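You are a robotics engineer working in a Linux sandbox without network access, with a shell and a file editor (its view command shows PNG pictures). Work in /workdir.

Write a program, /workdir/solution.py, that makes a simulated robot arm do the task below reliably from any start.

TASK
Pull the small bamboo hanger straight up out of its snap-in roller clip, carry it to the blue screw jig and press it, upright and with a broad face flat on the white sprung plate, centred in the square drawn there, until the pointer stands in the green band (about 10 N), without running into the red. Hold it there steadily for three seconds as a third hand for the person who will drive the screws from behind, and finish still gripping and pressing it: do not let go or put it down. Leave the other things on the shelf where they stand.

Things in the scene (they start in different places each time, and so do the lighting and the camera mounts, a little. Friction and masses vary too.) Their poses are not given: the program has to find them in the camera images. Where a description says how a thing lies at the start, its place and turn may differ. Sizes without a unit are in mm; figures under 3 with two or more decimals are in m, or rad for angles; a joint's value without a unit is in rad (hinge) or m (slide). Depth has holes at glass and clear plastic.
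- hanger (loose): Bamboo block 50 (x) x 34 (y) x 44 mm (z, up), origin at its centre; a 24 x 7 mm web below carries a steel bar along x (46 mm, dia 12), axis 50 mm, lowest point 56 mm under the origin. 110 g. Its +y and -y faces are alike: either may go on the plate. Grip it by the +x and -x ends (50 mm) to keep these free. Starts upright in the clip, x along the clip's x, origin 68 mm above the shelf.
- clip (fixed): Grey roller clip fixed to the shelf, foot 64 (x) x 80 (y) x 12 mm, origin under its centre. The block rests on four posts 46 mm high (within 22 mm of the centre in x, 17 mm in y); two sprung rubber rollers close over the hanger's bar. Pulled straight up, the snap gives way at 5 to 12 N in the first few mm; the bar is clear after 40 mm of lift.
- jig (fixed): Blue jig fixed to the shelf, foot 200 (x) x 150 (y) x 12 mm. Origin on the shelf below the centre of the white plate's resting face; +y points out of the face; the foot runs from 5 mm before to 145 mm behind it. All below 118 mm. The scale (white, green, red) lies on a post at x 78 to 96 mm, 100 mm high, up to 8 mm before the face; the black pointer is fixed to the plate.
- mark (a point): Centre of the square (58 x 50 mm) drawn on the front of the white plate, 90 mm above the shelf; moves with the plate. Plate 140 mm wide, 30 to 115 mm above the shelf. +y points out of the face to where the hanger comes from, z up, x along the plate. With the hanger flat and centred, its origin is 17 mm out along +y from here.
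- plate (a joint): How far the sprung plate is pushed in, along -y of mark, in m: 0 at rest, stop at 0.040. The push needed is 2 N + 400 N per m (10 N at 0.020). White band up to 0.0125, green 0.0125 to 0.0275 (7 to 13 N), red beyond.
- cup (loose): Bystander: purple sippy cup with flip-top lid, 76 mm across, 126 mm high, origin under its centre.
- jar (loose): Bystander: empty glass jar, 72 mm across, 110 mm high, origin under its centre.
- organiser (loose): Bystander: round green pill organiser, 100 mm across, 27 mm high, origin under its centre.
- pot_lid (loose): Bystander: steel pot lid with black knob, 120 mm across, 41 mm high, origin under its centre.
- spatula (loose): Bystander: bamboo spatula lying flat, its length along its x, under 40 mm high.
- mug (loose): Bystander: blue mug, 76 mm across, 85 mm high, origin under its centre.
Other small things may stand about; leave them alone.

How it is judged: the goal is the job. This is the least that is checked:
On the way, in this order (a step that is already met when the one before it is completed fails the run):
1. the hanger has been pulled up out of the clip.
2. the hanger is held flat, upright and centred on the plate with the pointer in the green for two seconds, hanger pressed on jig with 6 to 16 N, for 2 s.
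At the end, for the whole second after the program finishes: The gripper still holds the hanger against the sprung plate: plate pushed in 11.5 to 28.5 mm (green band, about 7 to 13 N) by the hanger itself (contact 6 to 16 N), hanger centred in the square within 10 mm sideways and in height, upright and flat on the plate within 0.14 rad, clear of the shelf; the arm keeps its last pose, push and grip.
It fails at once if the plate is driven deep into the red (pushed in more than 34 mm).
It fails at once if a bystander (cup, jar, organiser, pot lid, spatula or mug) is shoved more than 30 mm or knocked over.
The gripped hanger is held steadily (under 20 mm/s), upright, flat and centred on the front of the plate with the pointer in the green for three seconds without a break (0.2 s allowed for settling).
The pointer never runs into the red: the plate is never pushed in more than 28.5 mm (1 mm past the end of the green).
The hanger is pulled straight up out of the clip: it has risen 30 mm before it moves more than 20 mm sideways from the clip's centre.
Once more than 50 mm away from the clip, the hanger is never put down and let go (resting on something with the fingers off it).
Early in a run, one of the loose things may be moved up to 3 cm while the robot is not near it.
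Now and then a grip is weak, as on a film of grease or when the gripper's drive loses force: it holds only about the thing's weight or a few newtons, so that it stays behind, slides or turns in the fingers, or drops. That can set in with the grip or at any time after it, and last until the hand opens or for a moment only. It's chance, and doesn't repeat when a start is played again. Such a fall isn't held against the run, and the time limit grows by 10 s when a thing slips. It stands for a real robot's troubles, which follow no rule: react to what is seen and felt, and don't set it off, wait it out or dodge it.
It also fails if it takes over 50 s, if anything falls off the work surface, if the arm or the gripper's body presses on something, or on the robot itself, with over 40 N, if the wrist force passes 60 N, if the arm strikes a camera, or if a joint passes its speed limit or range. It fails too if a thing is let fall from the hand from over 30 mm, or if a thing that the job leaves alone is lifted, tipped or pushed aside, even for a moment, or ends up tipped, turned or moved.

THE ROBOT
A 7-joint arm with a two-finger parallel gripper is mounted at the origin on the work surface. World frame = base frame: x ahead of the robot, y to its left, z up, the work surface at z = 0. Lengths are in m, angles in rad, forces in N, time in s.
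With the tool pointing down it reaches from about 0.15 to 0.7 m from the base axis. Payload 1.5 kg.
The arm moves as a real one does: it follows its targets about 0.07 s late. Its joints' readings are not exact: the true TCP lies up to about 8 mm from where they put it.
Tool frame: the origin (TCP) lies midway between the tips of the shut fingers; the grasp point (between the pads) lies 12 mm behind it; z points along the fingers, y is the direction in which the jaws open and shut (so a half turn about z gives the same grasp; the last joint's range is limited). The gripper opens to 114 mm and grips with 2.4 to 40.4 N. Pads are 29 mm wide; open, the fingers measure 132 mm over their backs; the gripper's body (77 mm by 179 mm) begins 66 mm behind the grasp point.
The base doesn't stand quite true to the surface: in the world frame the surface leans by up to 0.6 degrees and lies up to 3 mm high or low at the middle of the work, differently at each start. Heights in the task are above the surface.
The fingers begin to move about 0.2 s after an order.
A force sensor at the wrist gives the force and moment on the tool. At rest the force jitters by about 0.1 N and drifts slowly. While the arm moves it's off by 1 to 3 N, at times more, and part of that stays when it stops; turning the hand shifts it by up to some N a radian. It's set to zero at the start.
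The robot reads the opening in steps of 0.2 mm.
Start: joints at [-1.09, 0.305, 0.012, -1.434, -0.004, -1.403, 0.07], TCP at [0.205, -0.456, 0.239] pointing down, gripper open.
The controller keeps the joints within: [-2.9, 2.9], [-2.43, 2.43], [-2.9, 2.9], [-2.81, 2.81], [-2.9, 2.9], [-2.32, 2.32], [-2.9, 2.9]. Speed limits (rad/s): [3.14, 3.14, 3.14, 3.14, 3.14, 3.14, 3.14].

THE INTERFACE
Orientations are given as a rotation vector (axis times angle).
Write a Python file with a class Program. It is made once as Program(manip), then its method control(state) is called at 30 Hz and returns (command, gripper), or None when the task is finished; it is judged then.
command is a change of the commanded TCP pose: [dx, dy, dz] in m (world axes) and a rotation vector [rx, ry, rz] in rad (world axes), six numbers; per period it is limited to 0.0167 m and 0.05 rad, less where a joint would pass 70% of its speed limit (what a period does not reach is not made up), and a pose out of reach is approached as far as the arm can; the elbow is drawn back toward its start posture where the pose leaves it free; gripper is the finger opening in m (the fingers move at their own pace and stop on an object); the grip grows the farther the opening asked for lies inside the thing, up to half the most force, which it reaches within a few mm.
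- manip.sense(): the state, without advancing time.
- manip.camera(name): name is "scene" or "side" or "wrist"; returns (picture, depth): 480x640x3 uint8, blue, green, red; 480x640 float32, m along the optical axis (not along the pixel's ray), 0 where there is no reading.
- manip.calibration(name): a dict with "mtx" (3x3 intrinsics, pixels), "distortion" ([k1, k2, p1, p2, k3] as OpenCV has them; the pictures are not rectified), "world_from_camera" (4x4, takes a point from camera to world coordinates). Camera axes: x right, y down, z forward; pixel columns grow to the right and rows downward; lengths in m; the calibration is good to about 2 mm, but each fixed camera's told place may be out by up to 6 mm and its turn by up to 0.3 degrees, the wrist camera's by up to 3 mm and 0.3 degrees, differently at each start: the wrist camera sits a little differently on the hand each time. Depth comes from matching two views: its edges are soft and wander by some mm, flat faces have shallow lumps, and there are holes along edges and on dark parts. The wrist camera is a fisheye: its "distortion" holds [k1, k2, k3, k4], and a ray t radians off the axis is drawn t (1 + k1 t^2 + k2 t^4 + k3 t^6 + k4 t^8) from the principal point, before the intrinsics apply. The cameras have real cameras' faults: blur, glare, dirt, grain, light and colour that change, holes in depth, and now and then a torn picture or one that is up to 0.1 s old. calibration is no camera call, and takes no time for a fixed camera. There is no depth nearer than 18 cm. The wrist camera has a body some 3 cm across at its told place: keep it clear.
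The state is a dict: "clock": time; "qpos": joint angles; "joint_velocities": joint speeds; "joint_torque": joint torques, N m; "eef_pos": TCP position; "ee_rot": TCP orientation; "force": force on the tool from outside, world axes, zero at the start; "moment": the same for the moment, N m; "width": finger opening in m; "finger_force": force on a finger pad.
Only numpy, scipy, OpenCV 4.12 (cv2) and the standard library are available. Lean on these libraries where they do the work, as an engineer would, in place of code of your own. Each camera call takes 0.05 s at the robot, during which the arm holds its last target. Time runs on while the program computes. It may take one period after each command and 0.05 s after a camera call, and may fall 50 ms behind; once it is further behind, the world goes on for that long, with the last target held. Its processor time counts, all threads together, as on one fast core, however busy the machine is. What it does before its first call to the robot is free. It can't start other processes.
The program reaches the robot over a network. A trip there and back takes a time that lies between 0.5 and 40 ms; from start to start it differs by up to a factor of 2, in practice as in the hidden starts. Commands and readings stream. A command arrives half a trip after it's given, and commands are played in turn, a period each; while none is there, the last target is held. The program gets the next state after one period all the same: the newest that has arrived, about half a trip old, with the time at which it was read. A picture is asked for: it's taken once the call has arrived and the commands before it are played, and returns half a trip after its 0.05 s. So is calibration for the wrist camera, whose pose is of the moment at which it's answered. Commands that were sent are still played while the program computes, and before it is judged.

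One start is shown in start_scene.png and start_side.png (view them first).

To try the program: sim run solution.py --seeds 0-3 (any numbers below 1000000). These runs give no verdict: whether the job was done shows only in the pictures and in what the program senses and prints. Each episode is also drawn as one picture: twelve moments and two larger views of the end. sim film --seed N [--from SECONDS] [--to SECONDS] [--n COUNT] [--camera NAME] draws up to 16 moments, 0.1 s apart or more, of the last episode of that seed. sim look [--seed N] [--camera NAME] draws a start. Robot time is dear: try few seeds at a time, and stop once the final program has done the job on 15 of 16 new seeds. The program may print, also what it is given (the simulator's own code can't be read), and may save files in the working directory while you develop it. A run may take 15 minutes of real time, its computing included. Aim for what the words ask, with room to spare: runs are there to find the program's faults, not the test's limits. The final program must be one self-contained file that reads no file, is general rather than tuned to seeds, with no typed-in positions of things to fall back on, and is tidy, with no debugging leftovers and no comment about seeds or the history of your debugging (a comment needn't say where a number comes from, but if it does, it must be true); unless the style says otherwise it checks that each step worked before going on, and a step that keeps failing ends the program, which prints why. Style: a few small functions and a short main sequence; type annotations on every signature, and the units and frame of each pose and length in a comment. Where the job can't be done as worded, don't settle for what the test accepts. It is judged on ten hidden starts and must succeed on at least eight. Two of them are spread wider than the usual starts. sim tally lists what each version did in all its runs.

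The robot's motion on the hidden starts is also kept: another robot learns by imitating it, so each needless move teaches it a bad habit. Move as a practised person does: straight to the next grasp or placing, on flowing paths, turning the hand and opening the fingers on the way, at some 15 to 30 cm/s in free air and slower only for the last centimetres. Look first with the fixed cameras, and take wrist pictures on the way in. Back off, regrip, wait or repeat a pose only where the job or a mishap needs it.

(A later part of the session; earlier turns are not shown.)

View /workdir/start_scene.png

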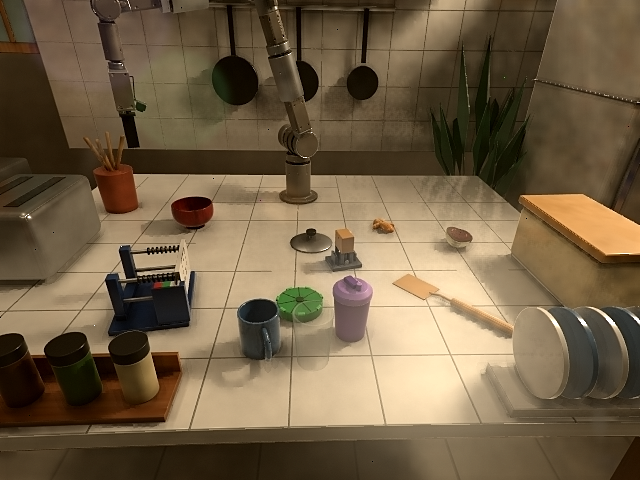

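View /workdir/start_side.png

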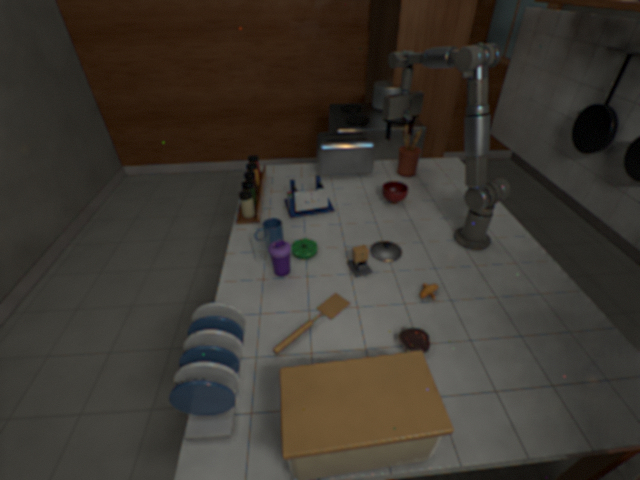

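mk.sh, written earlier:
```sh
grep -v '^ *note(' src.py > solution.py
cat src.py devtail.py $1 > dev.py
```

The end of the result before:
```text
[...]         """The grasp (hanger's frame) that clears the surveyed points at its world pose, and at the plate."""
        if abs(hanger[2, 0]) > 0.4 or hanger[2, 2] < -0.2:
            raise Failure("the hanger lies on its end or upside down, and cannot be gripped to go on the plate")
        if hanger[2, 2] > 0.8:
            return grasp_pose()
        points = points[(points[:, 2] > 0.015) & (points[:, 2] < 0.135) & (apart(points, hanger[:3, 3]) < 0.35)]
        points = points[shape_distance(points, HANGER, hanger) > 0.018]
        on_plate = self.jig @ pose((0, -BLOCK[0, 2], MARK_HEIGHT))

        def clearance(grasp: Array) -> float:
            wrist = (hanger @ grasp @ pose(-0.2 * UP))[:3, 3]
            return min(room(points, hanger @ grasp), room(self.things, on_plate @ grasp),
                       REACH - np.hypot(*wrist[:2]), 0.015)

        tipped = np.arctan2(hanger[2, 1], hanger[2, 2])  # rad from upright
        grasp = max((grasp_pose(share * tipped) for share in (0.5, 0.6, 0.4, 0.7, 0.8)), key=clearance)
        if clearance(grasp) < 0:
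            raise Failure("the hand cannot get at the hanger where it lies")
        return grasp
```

```bash
cd /workdir && cat mk.sh && wc -l src.py && cat -n src.py
```

```bash
cd /workdir && sim tally
```

```text
grep -v '^ *note(' src.py > solution.py
cat src.py devtail.py $1 > dev.py
928 src.py
     1	"""Pull the hanger out of its clip and hold it pressed on the jig's sprung plate.
     2	
     3	Lengths are in m, angles in rad, forces in N and times in s. A pose is a 4x4 matrix, in the world
     4	frame unless its comment names another. The tool's +x side, which carries the wrist camera, is
     5	turned to the plate, so that this camera sees the hanger, the jig and the pointer.
     6	"""
     7	from collections import deque
     8	from collections.abc import Callable, Generator, Sequence
     9	from dataclasses import dataclass
    10	from typing import Any
    11	
    12	import cv2
    13	import numpy as np
    14	from scipy.interpolate import BSpline
    15	from scipy.optimize import least_squares
    16	from scipy.spatial import cKDTree
    17	from scipy.spatial.transform import Rotation
    18	
    19	cv2.setNumThreads(1)
    20	
    21	Array = np.ndarray
    22	Steps = Generator[Array, None, Any]  # yields one TCP command a period
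    23	
    24	UP = np.array([0.0, 0.0, 1.0])
    25	PERIOD = 1 / 30  # s
    26	LAG = 0.14  # s from giving a target until the arm reads there
    27	RAMP = np.convolve(np.ones(14), [1, 2, 2, 1])  # spreads a change of speed over one sway of the arm
    28	SPEED, CREEP = 0.27, 0.04  # m/s in free air, and on the last centimetres
    29	TURN_SPEED = 1.15  # rad/s
    30	OPEN, SHUT = 0.078, 0.03  # m between the fingers; SHUT lies well inside the hanger, for the full grip
    31	FIRM = 14.0  # N on a pad
    32	REACH = 0.74  # m from the base axis to the wrist, at most
    33	HOVER = 0.12  # m above the grasp, from where the hanger is measured
    34	SAG = 0.035  # m that the hanger can slide down and still be in the fingers
    35	
    36	SEAT_HEIGHT = 0.068  # m, the hanger's origin above the shelf when it is in the clip
    37	MARK_HEIGHT = 0.090  # m, the square's centre above the shelf
    38	TALLEST = 0.126  # m, the tallest bystander
    39	GREEN = (0.0125, 0.0275)  # m of the plate's travel with the pointer in the green
    40	TRAVEL = np.mean(GREEN)  # m, aimed for
    41	GLARE = 235  # a pixel this bright in all colours shows no hue
    42	EDGE_INSET = 0.0008  # m by which the block's edges look drawn in, in a picture
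    43	
    44	# Shapes as boxes [x0, x1, y0, y1, z0, z1], m, each in the frame of its own thing.
    45	HANGER = np.array([
    46	    [-25, 25, -17, 17, -22, 22],  # block
    47	    [-12, 12, -3.5, 3.5, -50, -22],  # web
    48	    [-23, 23, -5, 5, -56, -45],  # bar
    49	]) / 1000
    50	BLOCK = HANGER[:1]
    51	JIG = np.array([
    52	    [-100, 100, -145, 5, 0, 12],  # foot
    53	    [-70, 70, -10, 0, 30, 115],  # plate
    54	    [78, 96, -52, 8, 0, 100],  # post of the scale
    55	    [48, 68, -134, -114, 0, 110], [-68, -48, -134, -114, 0, 110],  # rear posts
    56	    [-48, 48, -134, -114, 0, 24],  # rear beam
    57	    [53, 63, -114, -10, 92, 103], [-63, -53, -114, -10, 92, 103],  # upper rods
    58	    [54, 62, -114, -10, 48, 56], [-62, -54, -114, -10, 48, 56],  # lower rods
    59	]) / 1000
    60	HAND = np.array([  # tool frame
    61	    [-15, 15, 31, 42, -78, 0], [-15, 15, -42, -31, -78, 0],  # fingers, a little open
    62	    [-39, 39, -90, 90, -170, -78],  # body
    63	    [-45, 45, -45, 45, -300, -170],  # wrist
    64	    [55, 95, -35, 5, -185, -145],  # camera
    65	]) / 1000
    66	
    67	
    68	class Slip(Exception):
    69	    """The hanger is not held as it must be; a fresh grip can mend that."""
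    70	
    71	
    72	class Failure(Exception):
    73	    """The job cannot go on."""
    74	
    75	
    76	# ---------------------------------------------------------------- geometry
    77	
    78	def pose(position: Any = (0, 0, 0), rotvec: Any = (0, 0, 0)) -> Array:
    79	    """A pose from a position (m) and a rotation vector (rad), both in the parent frame."""
    80	    result = np.eye(4)
    81	    result[:3, :3] = cv2.Rodrigues(np.array(rotvec, float))[0]
    82	    result[:3, 3] = position
    83	    return result
    84	
    85	
    86	def tool_pose(state: dict) -> Array:
    87	    """World pose of the TCP as the joints read it."""
    88	    return pose(state["eef_pos"], state["ee_rot"])
    89	
    90	
    91	def local(frame: Array, points: Array) -> Array:
    92	    """Points (m) of the parent frame, expressed in `frame`."""
    93	    return (points - frame[:3, 3]) @ frame[:3, :3]
    94	
    95	
    96	def turn_between(start: Array, end: Array) -> Array:
    97	    """The rotation vector (rad, parent frame) that turns one pose as the other."""
    98	    return Rotation.from_matrix(end[:3, :3] @ start[:3, :3].T).as_rotvec()
    99	
   100	
   101	def apart(points: Array, spot: Array) -> Array:
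   102	    """Level distances (m) of world points from a spot."""
   103	    return np.linalg.norm(points[..., :2] - spot[:2], axis=-1)
   104	
   105	
   106	def thinned(points: Array, count: int) -> Array:
   107	    """At most `count` of the points, evenly picked."""
   108	    return points[np.linspace(0, len(points) - 1, min(count, len(points))).astype(int)]
   109	
   110	
   111	def box_distance(points: Array, boxes: Array) -> Array:
   112	    """Signed distances (m) of points from boxes in the same frame; the two broadcast."""
   113	    beyond = np.maximum(boxes[:, 0::2] - points, points - boxes[:, 1::2])
   114	    return np.linalg.norm(np.maximum(beyond, 0), axis=-1) + np.minimum(beyond.max(-1), 0)
   115	
   116	
   117	def shape_distance(points: Array, shape: Array, frame: Array) -> Array:
   118	    """Signed distances (m) of world points from a shape that has the world pose `frame`."""
   119	    return box_distance(local(frame, points)[:, None], shape).min(1)
   120	
   121	
   122	def facing(boxes: Array, eye: Array) -> Array:
   123	    """The faces of the boxes that look toward `eye` (m, same frame), as boxes of no thickness."""
   124	    faces = []
   125	    for side in range(6):
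   126	        face = boxes[(eye[side // 2] - boxes[:, side]) * (1 if side % 2 else -1) > 0]
   127	        face[:, side ^ 1] = face[:, side]
   128	        faces.append(face)
   129	    return np.vstack(faces)
   130	
   131	
   132	def grasp_pose(lean: float = 0.0) -> Array:
   133	    """The TCP in the hanger's frame, the hand leaning by `lean` (rad) from its +z toward its +y.
   134	
   135	    The fingers lie on the hanger's ends, set back so that its -y face stands 10 mm proud of them.
   136	    """
   137	    spot = (0, 0.0145 * np.cos(lean) - 0.007, -0.017 * np.cos(lean))  # m
   138	    return pose(spot, (-lean, 0, 0)) @ pose(rotvec=-np.pi / 2 * UP) @ pose(rotvec=(np.pi, 0, 0))
   139	
   140	
   141	def finger_gap(grip: Array) -> float:
   142	    """How far (m) the hanger's -y face stands proud of the fingers; `grip` is its pose in the tool frame."""
   143	    edges = local(grip, np.mgrid[-0.0145:0.0145:2j, 0:1, -0.06:0:13j].reshape(3, -1).T)
   144	    return edges[edges[:, 2] < 0.028, 1].min(initial=1.0) - BLOCK[0, 2]  # below the plate's top only
   145	
   146	
   147	def toward(hanger: Array, direction: Array) -> Array:
   148	    """Of the hanger's two like world poses, the one with its +y nearer to a world direction."""
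   149	    return hanger if hanger[:3, 1] @ direction > 0 else hanger @ pose(rotvec=np.pi * UP)
   150	
   151	
   152	# ---------------------------------------------------------------- seeing
   153	
   154	@dataclass
   155	class View:
   156	    """One picture, with the points of its depth that lie about the arm's reach."""
   157	    picture: Array  # blue, green, red, balanced so that the shelf is grey
   158	    camera: Array  # world pose of the camera
   159	    pixels: Callable[[Array], Array]  # draws points of the camera frame
   160	    points: Array  # m, world
   161	    colours: Array
   162	    heights: Array  # m above the shelf
   163	
   164	
   165	class Camera:
   166	    """One of the robot's cameras."""
   167	
   168	    def __init__(self, manip: Any, name: str) -> None:
   169	        self.manip, self.name = manip, name
   170	        calibration = manip.calibration(name)
   171	        self.model = cv2.fisheye if name == "wrist" else cv2
   172	        self.lens = calibration["mtx"], calibration["distortion"]
   173	        self.mount = np.linalg.inv(self.carrier()) @ calibration["world_from_camera"]  # carrier's frame
   174	        grid = np.mgrid[0:640:2, 0:480:2].T.reshape(-1, 1, 2).astype(float)
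   175	        self.rays = np.c_[self.model.undistortPoints(grid, *self.lens)[:, 0], np.ones(len(grid))]
   176	
   177	    def carrier(self) -> Array:
   178	        """World pose of what the camera is fixed to."""
   179	        return tool_pose(self.manip.sense()) if self.name == "wrist" else np.eye(4)
   180	
   181	    def pixels(self, points: Array) -> Array:
   182	        """Where points (m, camera frame) are drawn: [column, row]."""
   183	        return self.model.projectPoints(points.reshape(-1, 1, 3), np.zeros(3), np.zeros(3), *self.lens)[0][:, 0]
   184	
   185	    def look(self) -> View:
   186	        """Take a picture and find the shelf in it."""
   187	        picture, depth = self.manip.camera(self.name)
   188	        camera = self.carrier() @ self.mount
   189	        depth = depth[::2, ::2].ravel()
   190	        points = (self.rays * depth[:, None]) @ camera[:3, :3].T + camera[:3, 3]
   191	        keep = (depth > 0) & (apart(points, np.zeros(2)) < 0.87) & (points[:, 0] > 0.05)
   192	        keep &= (points[:, 2] > -0.04) & (points[:, 2] < 0.25)
   193	        points, colours = points[keep], picture[::2, ::2].reshape(-1, 3)[keep]
   194	        heights = shelf_heights(points)
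   195	        shelf = thinned(colours[abs(heights) < 0.004], 2000)
   196	        grey = np.median(shelf, axis=0) + 1 if len(shelf) else np.ones(3)
   197	        gain = (grey.mean() / grey).astype(np.float32)
   198	        return View(picture * gain, camera, self.pixels, points, colours * gain, heights)
   199	
   200	
   201	def shelf_heights(points: Array) -> Array:
   202	    """Heights (m) of world points above the shelf, a plane fitted to the low ones if there are enough."""
   203	    sample = thinned(points[points[:, 2] < 0.03], 2000)
   204	    if len(sample) < 200:
   205	        return points[:, 2]
   206	    terms = np.c_[sample[:, :2], np.ones(len(sample))]
   207	    plane = UP * np.median(sample[:, 2])
   208	    for band in (0.012, 0.006, 0.004, 0.003):  # m
   209	        near = abs(terms @ plane - sample[:, 2]) < band
   210	        plane = np.linalg.lstsq(terms[near], sample[near, 2], rcond=None)[0]
   211	    return points[:, 2] - points[:, :2] @ plane[:2] - plane[2]
   212	
   213	
   214	def survey(views: Sequence[View]) -> tuple[Array, Array]:
   215	    """The points of several views (m: world x and y, and height above the shelf) and their colours."""
   216	    return (np.vstack([np.c_[view.points[:, :2], view.heights] for view in views]),
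   217	            np.vstack([view.colours for view in views]))
   218	
   219	
   220	def warmth(colours: Array) -> Array:
   221	    """Red against blue, from -1 to 1: bamboo is well above 0, the jig well below."""
   222	    return (colours[:, 2] - colours[:, 0]) / (colours[:, 2] + colours[:, 0] + 20)
   223	
   224	
   225	def is_bamboo(colours: Array) -> Array:
   226	    """Which colours are a yellowish brown."""
   227	    blue, green, red = colours.T
   228	    return (warmth(colours) > 0.06) & (green - blue > 0.3 * (red - blue)) & (green < 1.05 * red)
   229	
   230	
   231	def neighbours(points: Array, spots: Array, radius: float) -> Array:
   232	    """How many of the points lie within a level `radius` (m) of each spot."""
   233	    return cKDTree(points[:, :2]).query_ball_point(spots[:, :2], radius, return_length=True)
   234	
   235	
   236	def fit_boxes(points: Array, boxes: Array, guess: Array, noise: float, free: str = "z") -> tuple[Array, float]:
   237	    """Fit a shape to world points good to `noise` (m): its world pose, and the share of the points on it.
   238	
   239	    The shape may shift, and turn about those of its axes that are named in `free`.
   240	    """
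   241	    axes = np.eye(3)[["xyz".index(name) for name in free]]
   242	
   243	    def moved(change: Array) -> Array:
   244	        return pose(0.005 * change[:3], 0.08 * change[3:] @ axes)
   245	
   246	    def misfit(change: Array, inside: Array, nearest: Array) -> Array:
   247	        return box_distance(local(moved(change), inside), nearest)
   248	
   249	    for scale in (3 * noise, 1.5 * noise, noise):
   250	        inside = local(guess, points)
   251	        nearest = boxes[abs(box_distance(inside[:, None], boxes)).argmin(1)]
   252	        fit = least_squares(misfit, np.zeros(3 + len(free)), loss="cauchy", f_scale=scale, max_nfev=8,
   253	                            ftol=3e-3, args=(inside, nearest))
   254	        guess = guess @ moved(fit.x)
   255	    return guess, float(np.mean(abs(fit.fun) < 2 * noise))
   256	
   257	
   258	def block_edges(eye: Array) -> tuple[Array, Array, Array]:
   259	    """Points on the block's edges that `eye` sees, the edges' directions, and which are on the outline.
   260	
   261	    All are in the hanger's frame, in m.
   262	    """
   263	    half = BLOCK[0, 1::2] - EDGE_INSET
   264	    points, directions, outer = [], [], []
   265	    for along in range(3):
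   266	        across = [axis for axis in range(3) if axis != along]
   267	        for signs in np.array([(1.0, 1), (1, -1), (-1, 1), (-1, -1)]):
   268	            faces_seen = np.sum(eye[across] * signs > half[across] + 0.002)
   269	            for share in np.linspace(-0.75, 0.75, 9 if along == 0 else 6) if faces_seen else ():
   270	                points.append(np.insert(signs, along, share) * half)
   271	                directions.append(np.eye(3)[along])
   272	                outer.append(faces_seen == 1)
   273	    return np.array(points), np.array(directions), np.array(outer)
   274	
   275	
   276	def edge_offsets(picture: Array, pixels: Array, normals: Array, outer: Array, reach: int) -> tuple[Array, Array]:
   277	    """How many pixels along each outward normal the bamboo's edge lies (NaN: none), and where glare hides it."""
   278	    offsets = np.arange(-reach - 2, reach + 2.1, 0.25)
   279	    grid = pixels[:, None] + offsets[:, None] * normals[:, None]
   280	    sideways = normals[:, None, ::-1] * (1, -1)
   281	    profiles = np.mean([cv2.remap(picture, (grid + shift * sideways).astype(np.float32), None, cv2.INTER_CUBIC)
   282	                        for shift in (-1, 0, 1)], axis=0)
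   283	    yellow = profiles[..., 1:].min(2) - profiles[..., 0]
   284	    yellow = np.where(profiles.min(2) > GLARE, np.maximum(yellow, 4), yellow)
   285	    within, beyond = yellow[:, :-16], yellow[:, 16:]
   286	    likely = np.where(outer[:, None], within - beyond, np.minimum(within, beyond))
   287	    strength = np.linalg.norm(profiles[:, 11:-5] - profiles[:, 5:-11], axis=2) * np.sqrt(likely.clip(0))
< truncated lines 291-683 >
   681	
   682	    # ---- the steps of the job
   683	
   684	    def take_from_clip(self) -> Steps:
   685	        """Reach over the clip, measure the hanger and grip it; look for it if it is not there."""
   686	        yield from self.reach(pose(HOVER * UP) @ self.seat @ grasp_pose())
   687	        hanger = yield from self.glance(lambda view: measure_in_clip(view, self.seat))
   688	        if hanger is None:
   689	            yield from self.take_from_shelf()
   690	            return
   691	        hanger = toward(hanger, self.seat[:3, 1])
   692	        note("hanger", hanger=hanger)
   693	        if not self.grips:
   694	            self.seat = hanger
   695	        yield from self.close_on(hanger, grasp_pose())
   696	
   697	    def reach(self, hover: Array) -> Steps:
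   698	        """Swing the opening hand to a world pose, rising first if it is lower down."""
   699	        here, there = self.arm.plan[:3, 3], hover[:3, 3]
   700	        self.arm.opening, self.arm.steering = OPEN, True
   701	        if here[2] > there[2]:
   702	            yield from self.arm.move(hover, [np.r_[(0.25 * here + 0.75 * there)[:2], here[2]]])
   703	        else:
   704	            yield from self.arm.move(hover, [np.r_[here[:2], there[2]]] * 2, turning=(0.2, 1))
   705	
   706	    def close_on(self, hanger: Array, grasp: Array) -> Steps:
   707	        """Slide the fingers down the hanger (world pose) to `grasp` (its frame), and shut them."""
   708	        arm, goal = self.arm, hanger @ grasp
   709	        spot, back, rest = goal[:3, 3], -goal[:3, 2], self.arm.state["force"]
   710	        via = [spot + 0.085 * back, spot + 0.04 * back]
   711	        for command in arm.move(goal, via, 0.2, slow=(0, 0.004), turning=(0, 0.6)):
   712	            left = np.linalg.norm(arm.plan[:3, 3] - spot)
   713	            arm.opening = SHUT if left < 0.003 else arm.opening
   714	            yield command
   715	            if np.linalg.norm((arm.tool - arm.plan)[:3, 3]) > 0.06:
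   716	                raise Failure("the hanger is out of the arm's reach")
   717	            if (arm.state["force"] - rest) @ back > 10:
   718	                arm.opening = OPEN
   719	                raise Slip("the fingers met something on the way in")
   720	        self.grips += 1
   721	        for _ in range(round(0.8 / PERIOD)):
   722	            if self.holding() and arm.state["finger_force"] > FIRM:
   723	                break
   724	            arm.steering = arm.state["width"] > 0.056
   725	            yield from arm.wait(PERIOD)
   726	        else:
   727	            arm.opening = OPEN
   728	            raise Slip("the fingers did not shut firmly on the hanger")
   729	        self.grip = np.linalg.inv(arm.tool) @ hanger
   730	        self.grip[1, 3] = 0  # the fingers have centred it
   731	        note("gripped", grip=self.grip, w=arm.state["width"])
   732	
   733	    def carry(self) -> Steps:
   734	        """Pull the hanger straight up and swing it over the things in the way to just before the plate."""
   735	        arm = self.arm
   736	        start, gate = arm.plan[:3, 3], self.jig @ pose((0, 0.075, 0))
   737	        gate[2, 3] = self.level(start, gate[:3, 3])
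   738	        gate = gate @ np.linalg.inv(self.grip)
   739	        tipped = (arm.plan @ self.grip)[2, 2] < 0.8  # then it needs the height to turn clear of the jig
   740	        top = np.r_[start[:2], max(gate[2, 3], start[2] + (0.16 if tipped else 0.055 + SAG))]
   741	        way = (gate[:3, 3] - top) * (1, 1, 0)
   742	        via = [top - 0.04 * UP, top, top + way * min(0.4, 0.09 / np.linalg.norm(way))]
   743	        rise = (top[2] - start[2]) / (top[2] - start[2] + np.linalg.norm(gate[:3, 3] - top))
   744	        note("carry", top=top, gate=gate)
   745	        for command in arm.move(gate, via, 0.25, (0.006, 0), (rise, (1 + rise) / 2 if tipped else 1)):
   746	            arm.steering = arm.steering or arm.plan[2, 3] > start[2] + 0.06
   747	            yield command
   748	
   749	    def press(self) -> Steps:
   750	        """Measure the jig and the grip, then lay the hanger on the square and push to mid green."""
   751	        def measure(view: View) -> tuple[Array, Array] | None:
   752	            jig, grip = measure_jig(view, self.jig), self.see_grip(view)
   753	            return None if jig is None or grip is None else (jig, grip)
   754	
   755	        arm, found = self.arm, (yield from self.glance(measure))
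   756	        if found is None:
   757	            raise Slip("the hanger and the jig cannot both be made out")
   758	        self.jig, self.grip = found
   759	        note("gate", jig=self.jig, seen=self.grip, gap=finger_gap(self.grip))
   760	        if finger_gap(self.grip) < 0.003:
   761	            raise Slip("the fingers would meet the plate before the hanger")
   762	        touch = self.jig @ pose((0, -BLOCK[0, 2], MARK_HEIGHT)) @ np.linalg.inv(self.grip)
   763	        out, spot = self.jig[:3, 1], touch[:3, 3]
   764	        self.idle = arm.state["force"] @ out
   765	        readings = [self.idle]
   766	        via = [spot + 0.04 * out, spot + 0.015 * out]
   767	        for command in self.bear_in(arm.move(pose(-TRAVEL * out) @ touch, via, 0.16, (0, 0.03), (0, 0.5))):
   768	            if (arm.state["eef_pos"] - spot) @ out > 0.01:
   769	                readings.append(arm.state["force"] @ out)
   770	            self.idle = np.median(readings)
   771	            yield command
   772	        note("pressed", push=self.push(), zero=self.idle, err=local(touch, arm.state["eef_pos"]))
   773	
   774	    def bear_in(self, steps: Steps) -> Steps:
   775	        """Pass on a move at the plate and let the trim make up for the arm's give; stop short of the red."""
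   776	        arm, limit = self.arm, max(10.3, self.push() + 1.5)  # N
   777	        arm.steering = True
   778	        for command in steps:
   779	            yield command
   780	            if self.push() > limit:
   781	                break
   782	        for _ in range(round(0.8 / PERIOD)):
   783	            if abs((arm.tool - arm.plan)[:3, 3] @ self.jig[:3, 1]) < 0.002 or self.push() > limit:
   784	                break
   785	            yield from arm.wait(PERIOD)
   786	        arm.steering, arm.plan = False, arm.tool
   787	
   788	    def inspect(self, view: View) -> float | None:
   789	        """The plate's travel (m) in a wrist view; None if the hanger has given way in the fingers."""
   790	        expected = view.camera @ np.linalg.inv(self.wrist.mount) @ self.grip  # world pose of the hanger
   791	        hanger, share = fit_edges(view, expected, (0.002, 0.005, 1e-4, 1e-4, 1e-4, 0.02), hidden=-0.005)
   792	        note("inhold", share=share, d=np.linalg.inv(expected) @ hanger, geo=-local(self.jig, expected[:3, 3])[1] - BLOCK[0, 2])
   793	        if share < 0.45 or abs(local(expected, hanger[:3, 3])[1]) > 0.003:
   794	            return None
   795	        seen = read_pointer(view, self.jig)
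   796	        reckoned = -BLOCK[0, 2] - local(self.jig, expected[:3, 3])[1]  # from where the hand is
   797	        felt = max(self.push() - 2, 0) / 400  # from the plate's spring
   798	        if seen is not None and abs(seen - reckoned) < 0.0055:
   799	            return seen
   800	        if seen is not None and abs(seen - felt) < 0.005:
   801	            return seen if seen > reckoned else None
   802	        print("The pointer cannot be read; going by the force and the hand's place.")
   803	        return (reckoned + felt) / 2
   804	
   805	    def keep_still(self) -> Steps:
   806	        """Wait for three seconds; returns False as soon as the push changes."""
   807	        pushes, until = [self.push()], self.arm.state["clock"] + 3.0
   808	        while self.arm.state["clock"] < until:
   809	            yield from self.arm.wait(PERIOD)
   810	            pushes.append(self.push())
   811	            if not -0.8 < np.mean(pushes[-4:]) - np.mean(pushes[:8]) < 1.5:
   812	                return False
   813	        return True
   814	
   815	    def hold(self) -> Steps:
   816	        """Keep the pointer in mid green for three seconds, with a look before and after."""
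   817	        held = False
   818	        for _ in range(7):
   819	            travel = yield from self.glance(self.inspect)
   820	            if travel is None:
   821	                raise Slip("the hanger has given way in the fingers")
   822	            note("travel", travel=travel, push=self.push())
   823	            error = travel - TRAVEL
   824	            if abs(error) > (0.0055 if held else 0.004):
   825	                held = False
   826	                yield from self.bear_in(self.arm.move(pose(error * self.jig[:3, 1]) @ self.arm.tool, speed=CREEP))
   827	            elif held:
   828	                print(f"Holding: the plate is in by {travel * 1000:.1f} mm, the push is {self.push():.1f} N.")
   829	                return
   830	            else:
   831	                held = yield from self.keep_still()
   832	        raise Failure("the pointer does not stay in the green")
   833	
   834	    # ---- after a slip
   835	
   836	    def take_again(self) -> Steps:
   837	        """Get a fresh grip, after putting the hanger back in its clip if it is still in the hand."""
   838	        arm = self.arm
   839	        yield from arm.brake()
   840	        ahead = local(self.jig, arm.plan[:3, 3])
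   841	        if abs(ahead[0]) < 0.05 and ahead[1] < 0.04 and ahead[2] < 0.13:
   842	            arm.steering = True
   843	            yield from arm.move(pose((0.05 - ahead[1]) * self.jig[:3, 1]) @ arm.plan, speed=0.1)
   844	        if self.holding():
   845	            yield from self.watched(self.put_back(), patience=np.inf)
   846	            arm.opening = OPEN
   847	        if apart(arm.plan[:3, 3], self.seat[:3, 3]) < 0.04:
   848	            arm.opening = OPEN
   849	            yield from arm.wait(0.3 if arm.state["finger_force"] > 0 else 0)
   850	            yield from self.take_from_clip()
   851	        else:
   852	            yield from self.take_from_shelf()
   853	
   854	    def put_back(self) -> Steps:
   855	        """Snap the hanger into its clip; a grip too weak for that leaves it perched on the rollers."""
   856	        arm = self.arm
   857	        if apart(arm.plan[:3, 3], (self.seat @ np.linalg.inv(self.grip))[:3, 3]) > 0.004:
   858	            yield from self.carry_back()
   859	        arm.steering, rest = False, arm.state["force"][2]
   860	        home = (self.seat @ np.linalg.inv(self.grip))[2, 3]  # m, world z of the TCP
   861	        while arm.state["force"][2] - rest < 12 and arm.tool[2, 3] > home and arm.plan[2, 3] > home - 0.012:
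   862	            yield arm.step(pose(-0.025 * PERIOD * UP) @ arm.plan)
   863	        note("seated?", dz=arm.tool[2, 3] - home, f=arm.state["force"][2] - rest)
   864	        yield arm.step(pose(0.003 * UP) @ arm.plan)
   865	
   866	    def carry_back(self) -> Steps:
   867	        """Bring the hanger gently back over its clip, and lower it to just above the rollers."""
   868	        arm = self.arm
   869	        here, tool = arm.plan[:3, 3], self.seat @ np.linalg.inv(self.grip)
   870	        above = pose((0.04 + SAG) * UP) @ tool
   871	        z = max(above[2, 3], self.level(here, above[:3, 3]) + tool[2, 3] - self.seat[2, 3])
   872	        arm.steering = True
   873	        yield from arm.move(above, [np.r_[(here + share * (above[:3, 3] - here))[:2], z]
   874	                                    for share in (0.05, 0.3, 1)], 0.2)
   875	        grip = yield from self.glance(self.see_grip)
   876	        self.grip = self.grip if grip is None else grip
   877	        note("putback", grip=self.grip)
   878	        tool = self.seat @ np.linalg.inv(self.grip)
   879	        via = [tool[:3, 3] + 0.055 * UP, tool[:3, 3] + 0.04 * UP]
   880	        yield from arm.move(pose(0.018 * UP) @ tool, via, 0.1, turning=(0, 0.4))
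   881	
   882	    def take_from_shelf(self) -> Steps:
   883	        """Find the hanger where it fell, and grip its ends with the hand leaning as it has room to."""
   884	        arm = self.arm
   885	        for _ in range(3):
   886	            yield from arm.wait(0.4)
   887	            views = [self.scene.look(), self.side.look()]
   888	            spot = find_fallen(views, self.before)
   889	            if spot is not None:
   890	                break
   891	            yield from self.reach(pose(0.06 * UP) @ arm.plan)
   892	        else:
   893	            raise Failure("the hanger is lost from sight")
   894	        note("fallen", spot=spot)
   895	        hover = pose(rotvec=heading(arm.plan) * UP) @ pose(rotvec=(np.pi, 0, 0))
   896	        hover[:3, 3] = np.r_[spot[:2], max(0.16, spot[2] + 0.09)] - 0.04 * hover[:3, 0]
   897	        yield from self.reach(hover)
   898	        hanger = yield from self.glance(lambda view: measure_loose(view, spot))
   899	        if hanger is None:
   900	            raise Failure("how the hanger lies cannot be made out")
   901	        hanger = toward(hanger, UP if hanger[2, 2] < 0.8 else self.jig[:3, 1])
   902	        grasp = self.roomiest_grasp(hanger, survey(views)[0])
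   903	        goal = hanger @ grasp
   904	        entry = pose(-0.1 * goal[:3, 2]) @ goal
   905	        yield from arm.move(entry, [np.r_[entry[:2, 3], arm.plan[2, 3]]], turning=(0, 0.9))
   906	        yield from self.close_on(hanger, grasp)
   907	
   908	    def roomiest_grasp(self, hanger: Array, points: Array) -> Array:
   909	        """The grasp (hanger's frame) that clears the surveyed points at its world pose, and at the plate."""
   910	        if abs(hanger[2, 0]) > 0.4 or hanger[2, 2] < -0.2:
   911	            raise Failure("the hanger lies on its end or upside down, and cannot be gripped to go on the plate")
   912	        if hanger[2, 2] > 0.8:
   913	            return grasp_pose()
   914	        points = points[(points[:, 2] > 0.015) & (points[:, 2] < 0.135) & (apart(points, hanger[:3, 3]) < 0.35)]
   915	        points = points[shape_distance(points, HANGER, hanger) > 0.018]
   916	        on_plate = self.jig @ pose((0, -BLOCK[0, 2], MARK_HEIGHT))
   917	
   918	        def clearance(grasp: Array) -> float:
   919	            wrist = (hanger @ grasp @ pose(-0.2 * UP))[:3, 3]
   920	            return min(room(points, hanger @ grasp), room(self.things, on_plate @ grasp),
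   921	                       REACH - np.hypot(*wrist[:2]), 0.015)
   922	
   923	        tipped = np.arctan2(hanger[2, 1], hanger[2, 2])  # rad from upright
   924	        grasp = max((grasp_pose(share * tipped) for share in (0.5, 0.6, 0.4, 0.7, 0.8)), key=clearance)
   925	        note("lean", tipped=tipped, grasp=grasp, room=clearance(grasp))
   926	        if clearance(grasp) < 0:
   927	            raise Failure("the hand cannot get at the hanger where it lies")
   928	        return grasp
```

```text
versions 1-4: 15 runs
version 5, dev.py: 1 runs, on seeds 5; peak wrist force 6 N, highest fall 0 mm, largest shift of a thing to be left alone 0 mm
version 6, dev.py: 4 runs, on seeds 5-8; peak wrist force 10 N, highest fall 0 mm, largest shift of a thing to be left alone 0 mm
version 7, dev.py: 3 runs, on seeds 9-11; peak wrist force 23 N, highest fall 107 mm, largest shift of a thing to be left alone 1 mm
version 8, dev.py: 4 runs, on seeds 12-15; peak wrist force 10 N, highest fall 0 mm, largest shift of a thing to be left alone 0 mm
version 9, dev.py: 2 runs, on seeds 16-17; peak wrist force 11 N, highest fall 14 mm, largest shift of a thing to be left alone 0 mm
version 10, dev.py: 3 runs, on seeds 16-18; peak wrist force 11 N, highest fall 20 mm, largest shift of a thing to be left alone 0 mm
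version 11, dev.py: 3 runs, on seeds 19-21; peak wrist force 16 N, highest fall 48 mm, largest shift of a thing to be left alone 0 mm
version 12, dev.py: 3 runs, on seeds 22-24; peak wrist force 11 N, highest fall 13 mm, largest shift of a thing to be left alone 0 mm
version 13, dev.py: 3 runs, on seeds 23-25; peak wrist force 11 N, highest fall 12 mm, largest shift of a thing to be left alone 0 mm
version 14, dev.py: 12 runs, on seeds 100-111; peak wrist force 11 N, highest fall 0 mm, largest shift of a thing to be left alone 0 mm
version 15, dev.py: 4 runs, on seeds 30-33; peak wrist force 7 N, highest fall 80 mm, largest shift of a thing to be left alone 15 mm
version 16, dev.py: 3 runs, on seeds 30-32; peak wrist force 11 N, highest fall 0 mm, largest shift of a thing to be left alone 0 mm
The program as it stands hasn't run.
```

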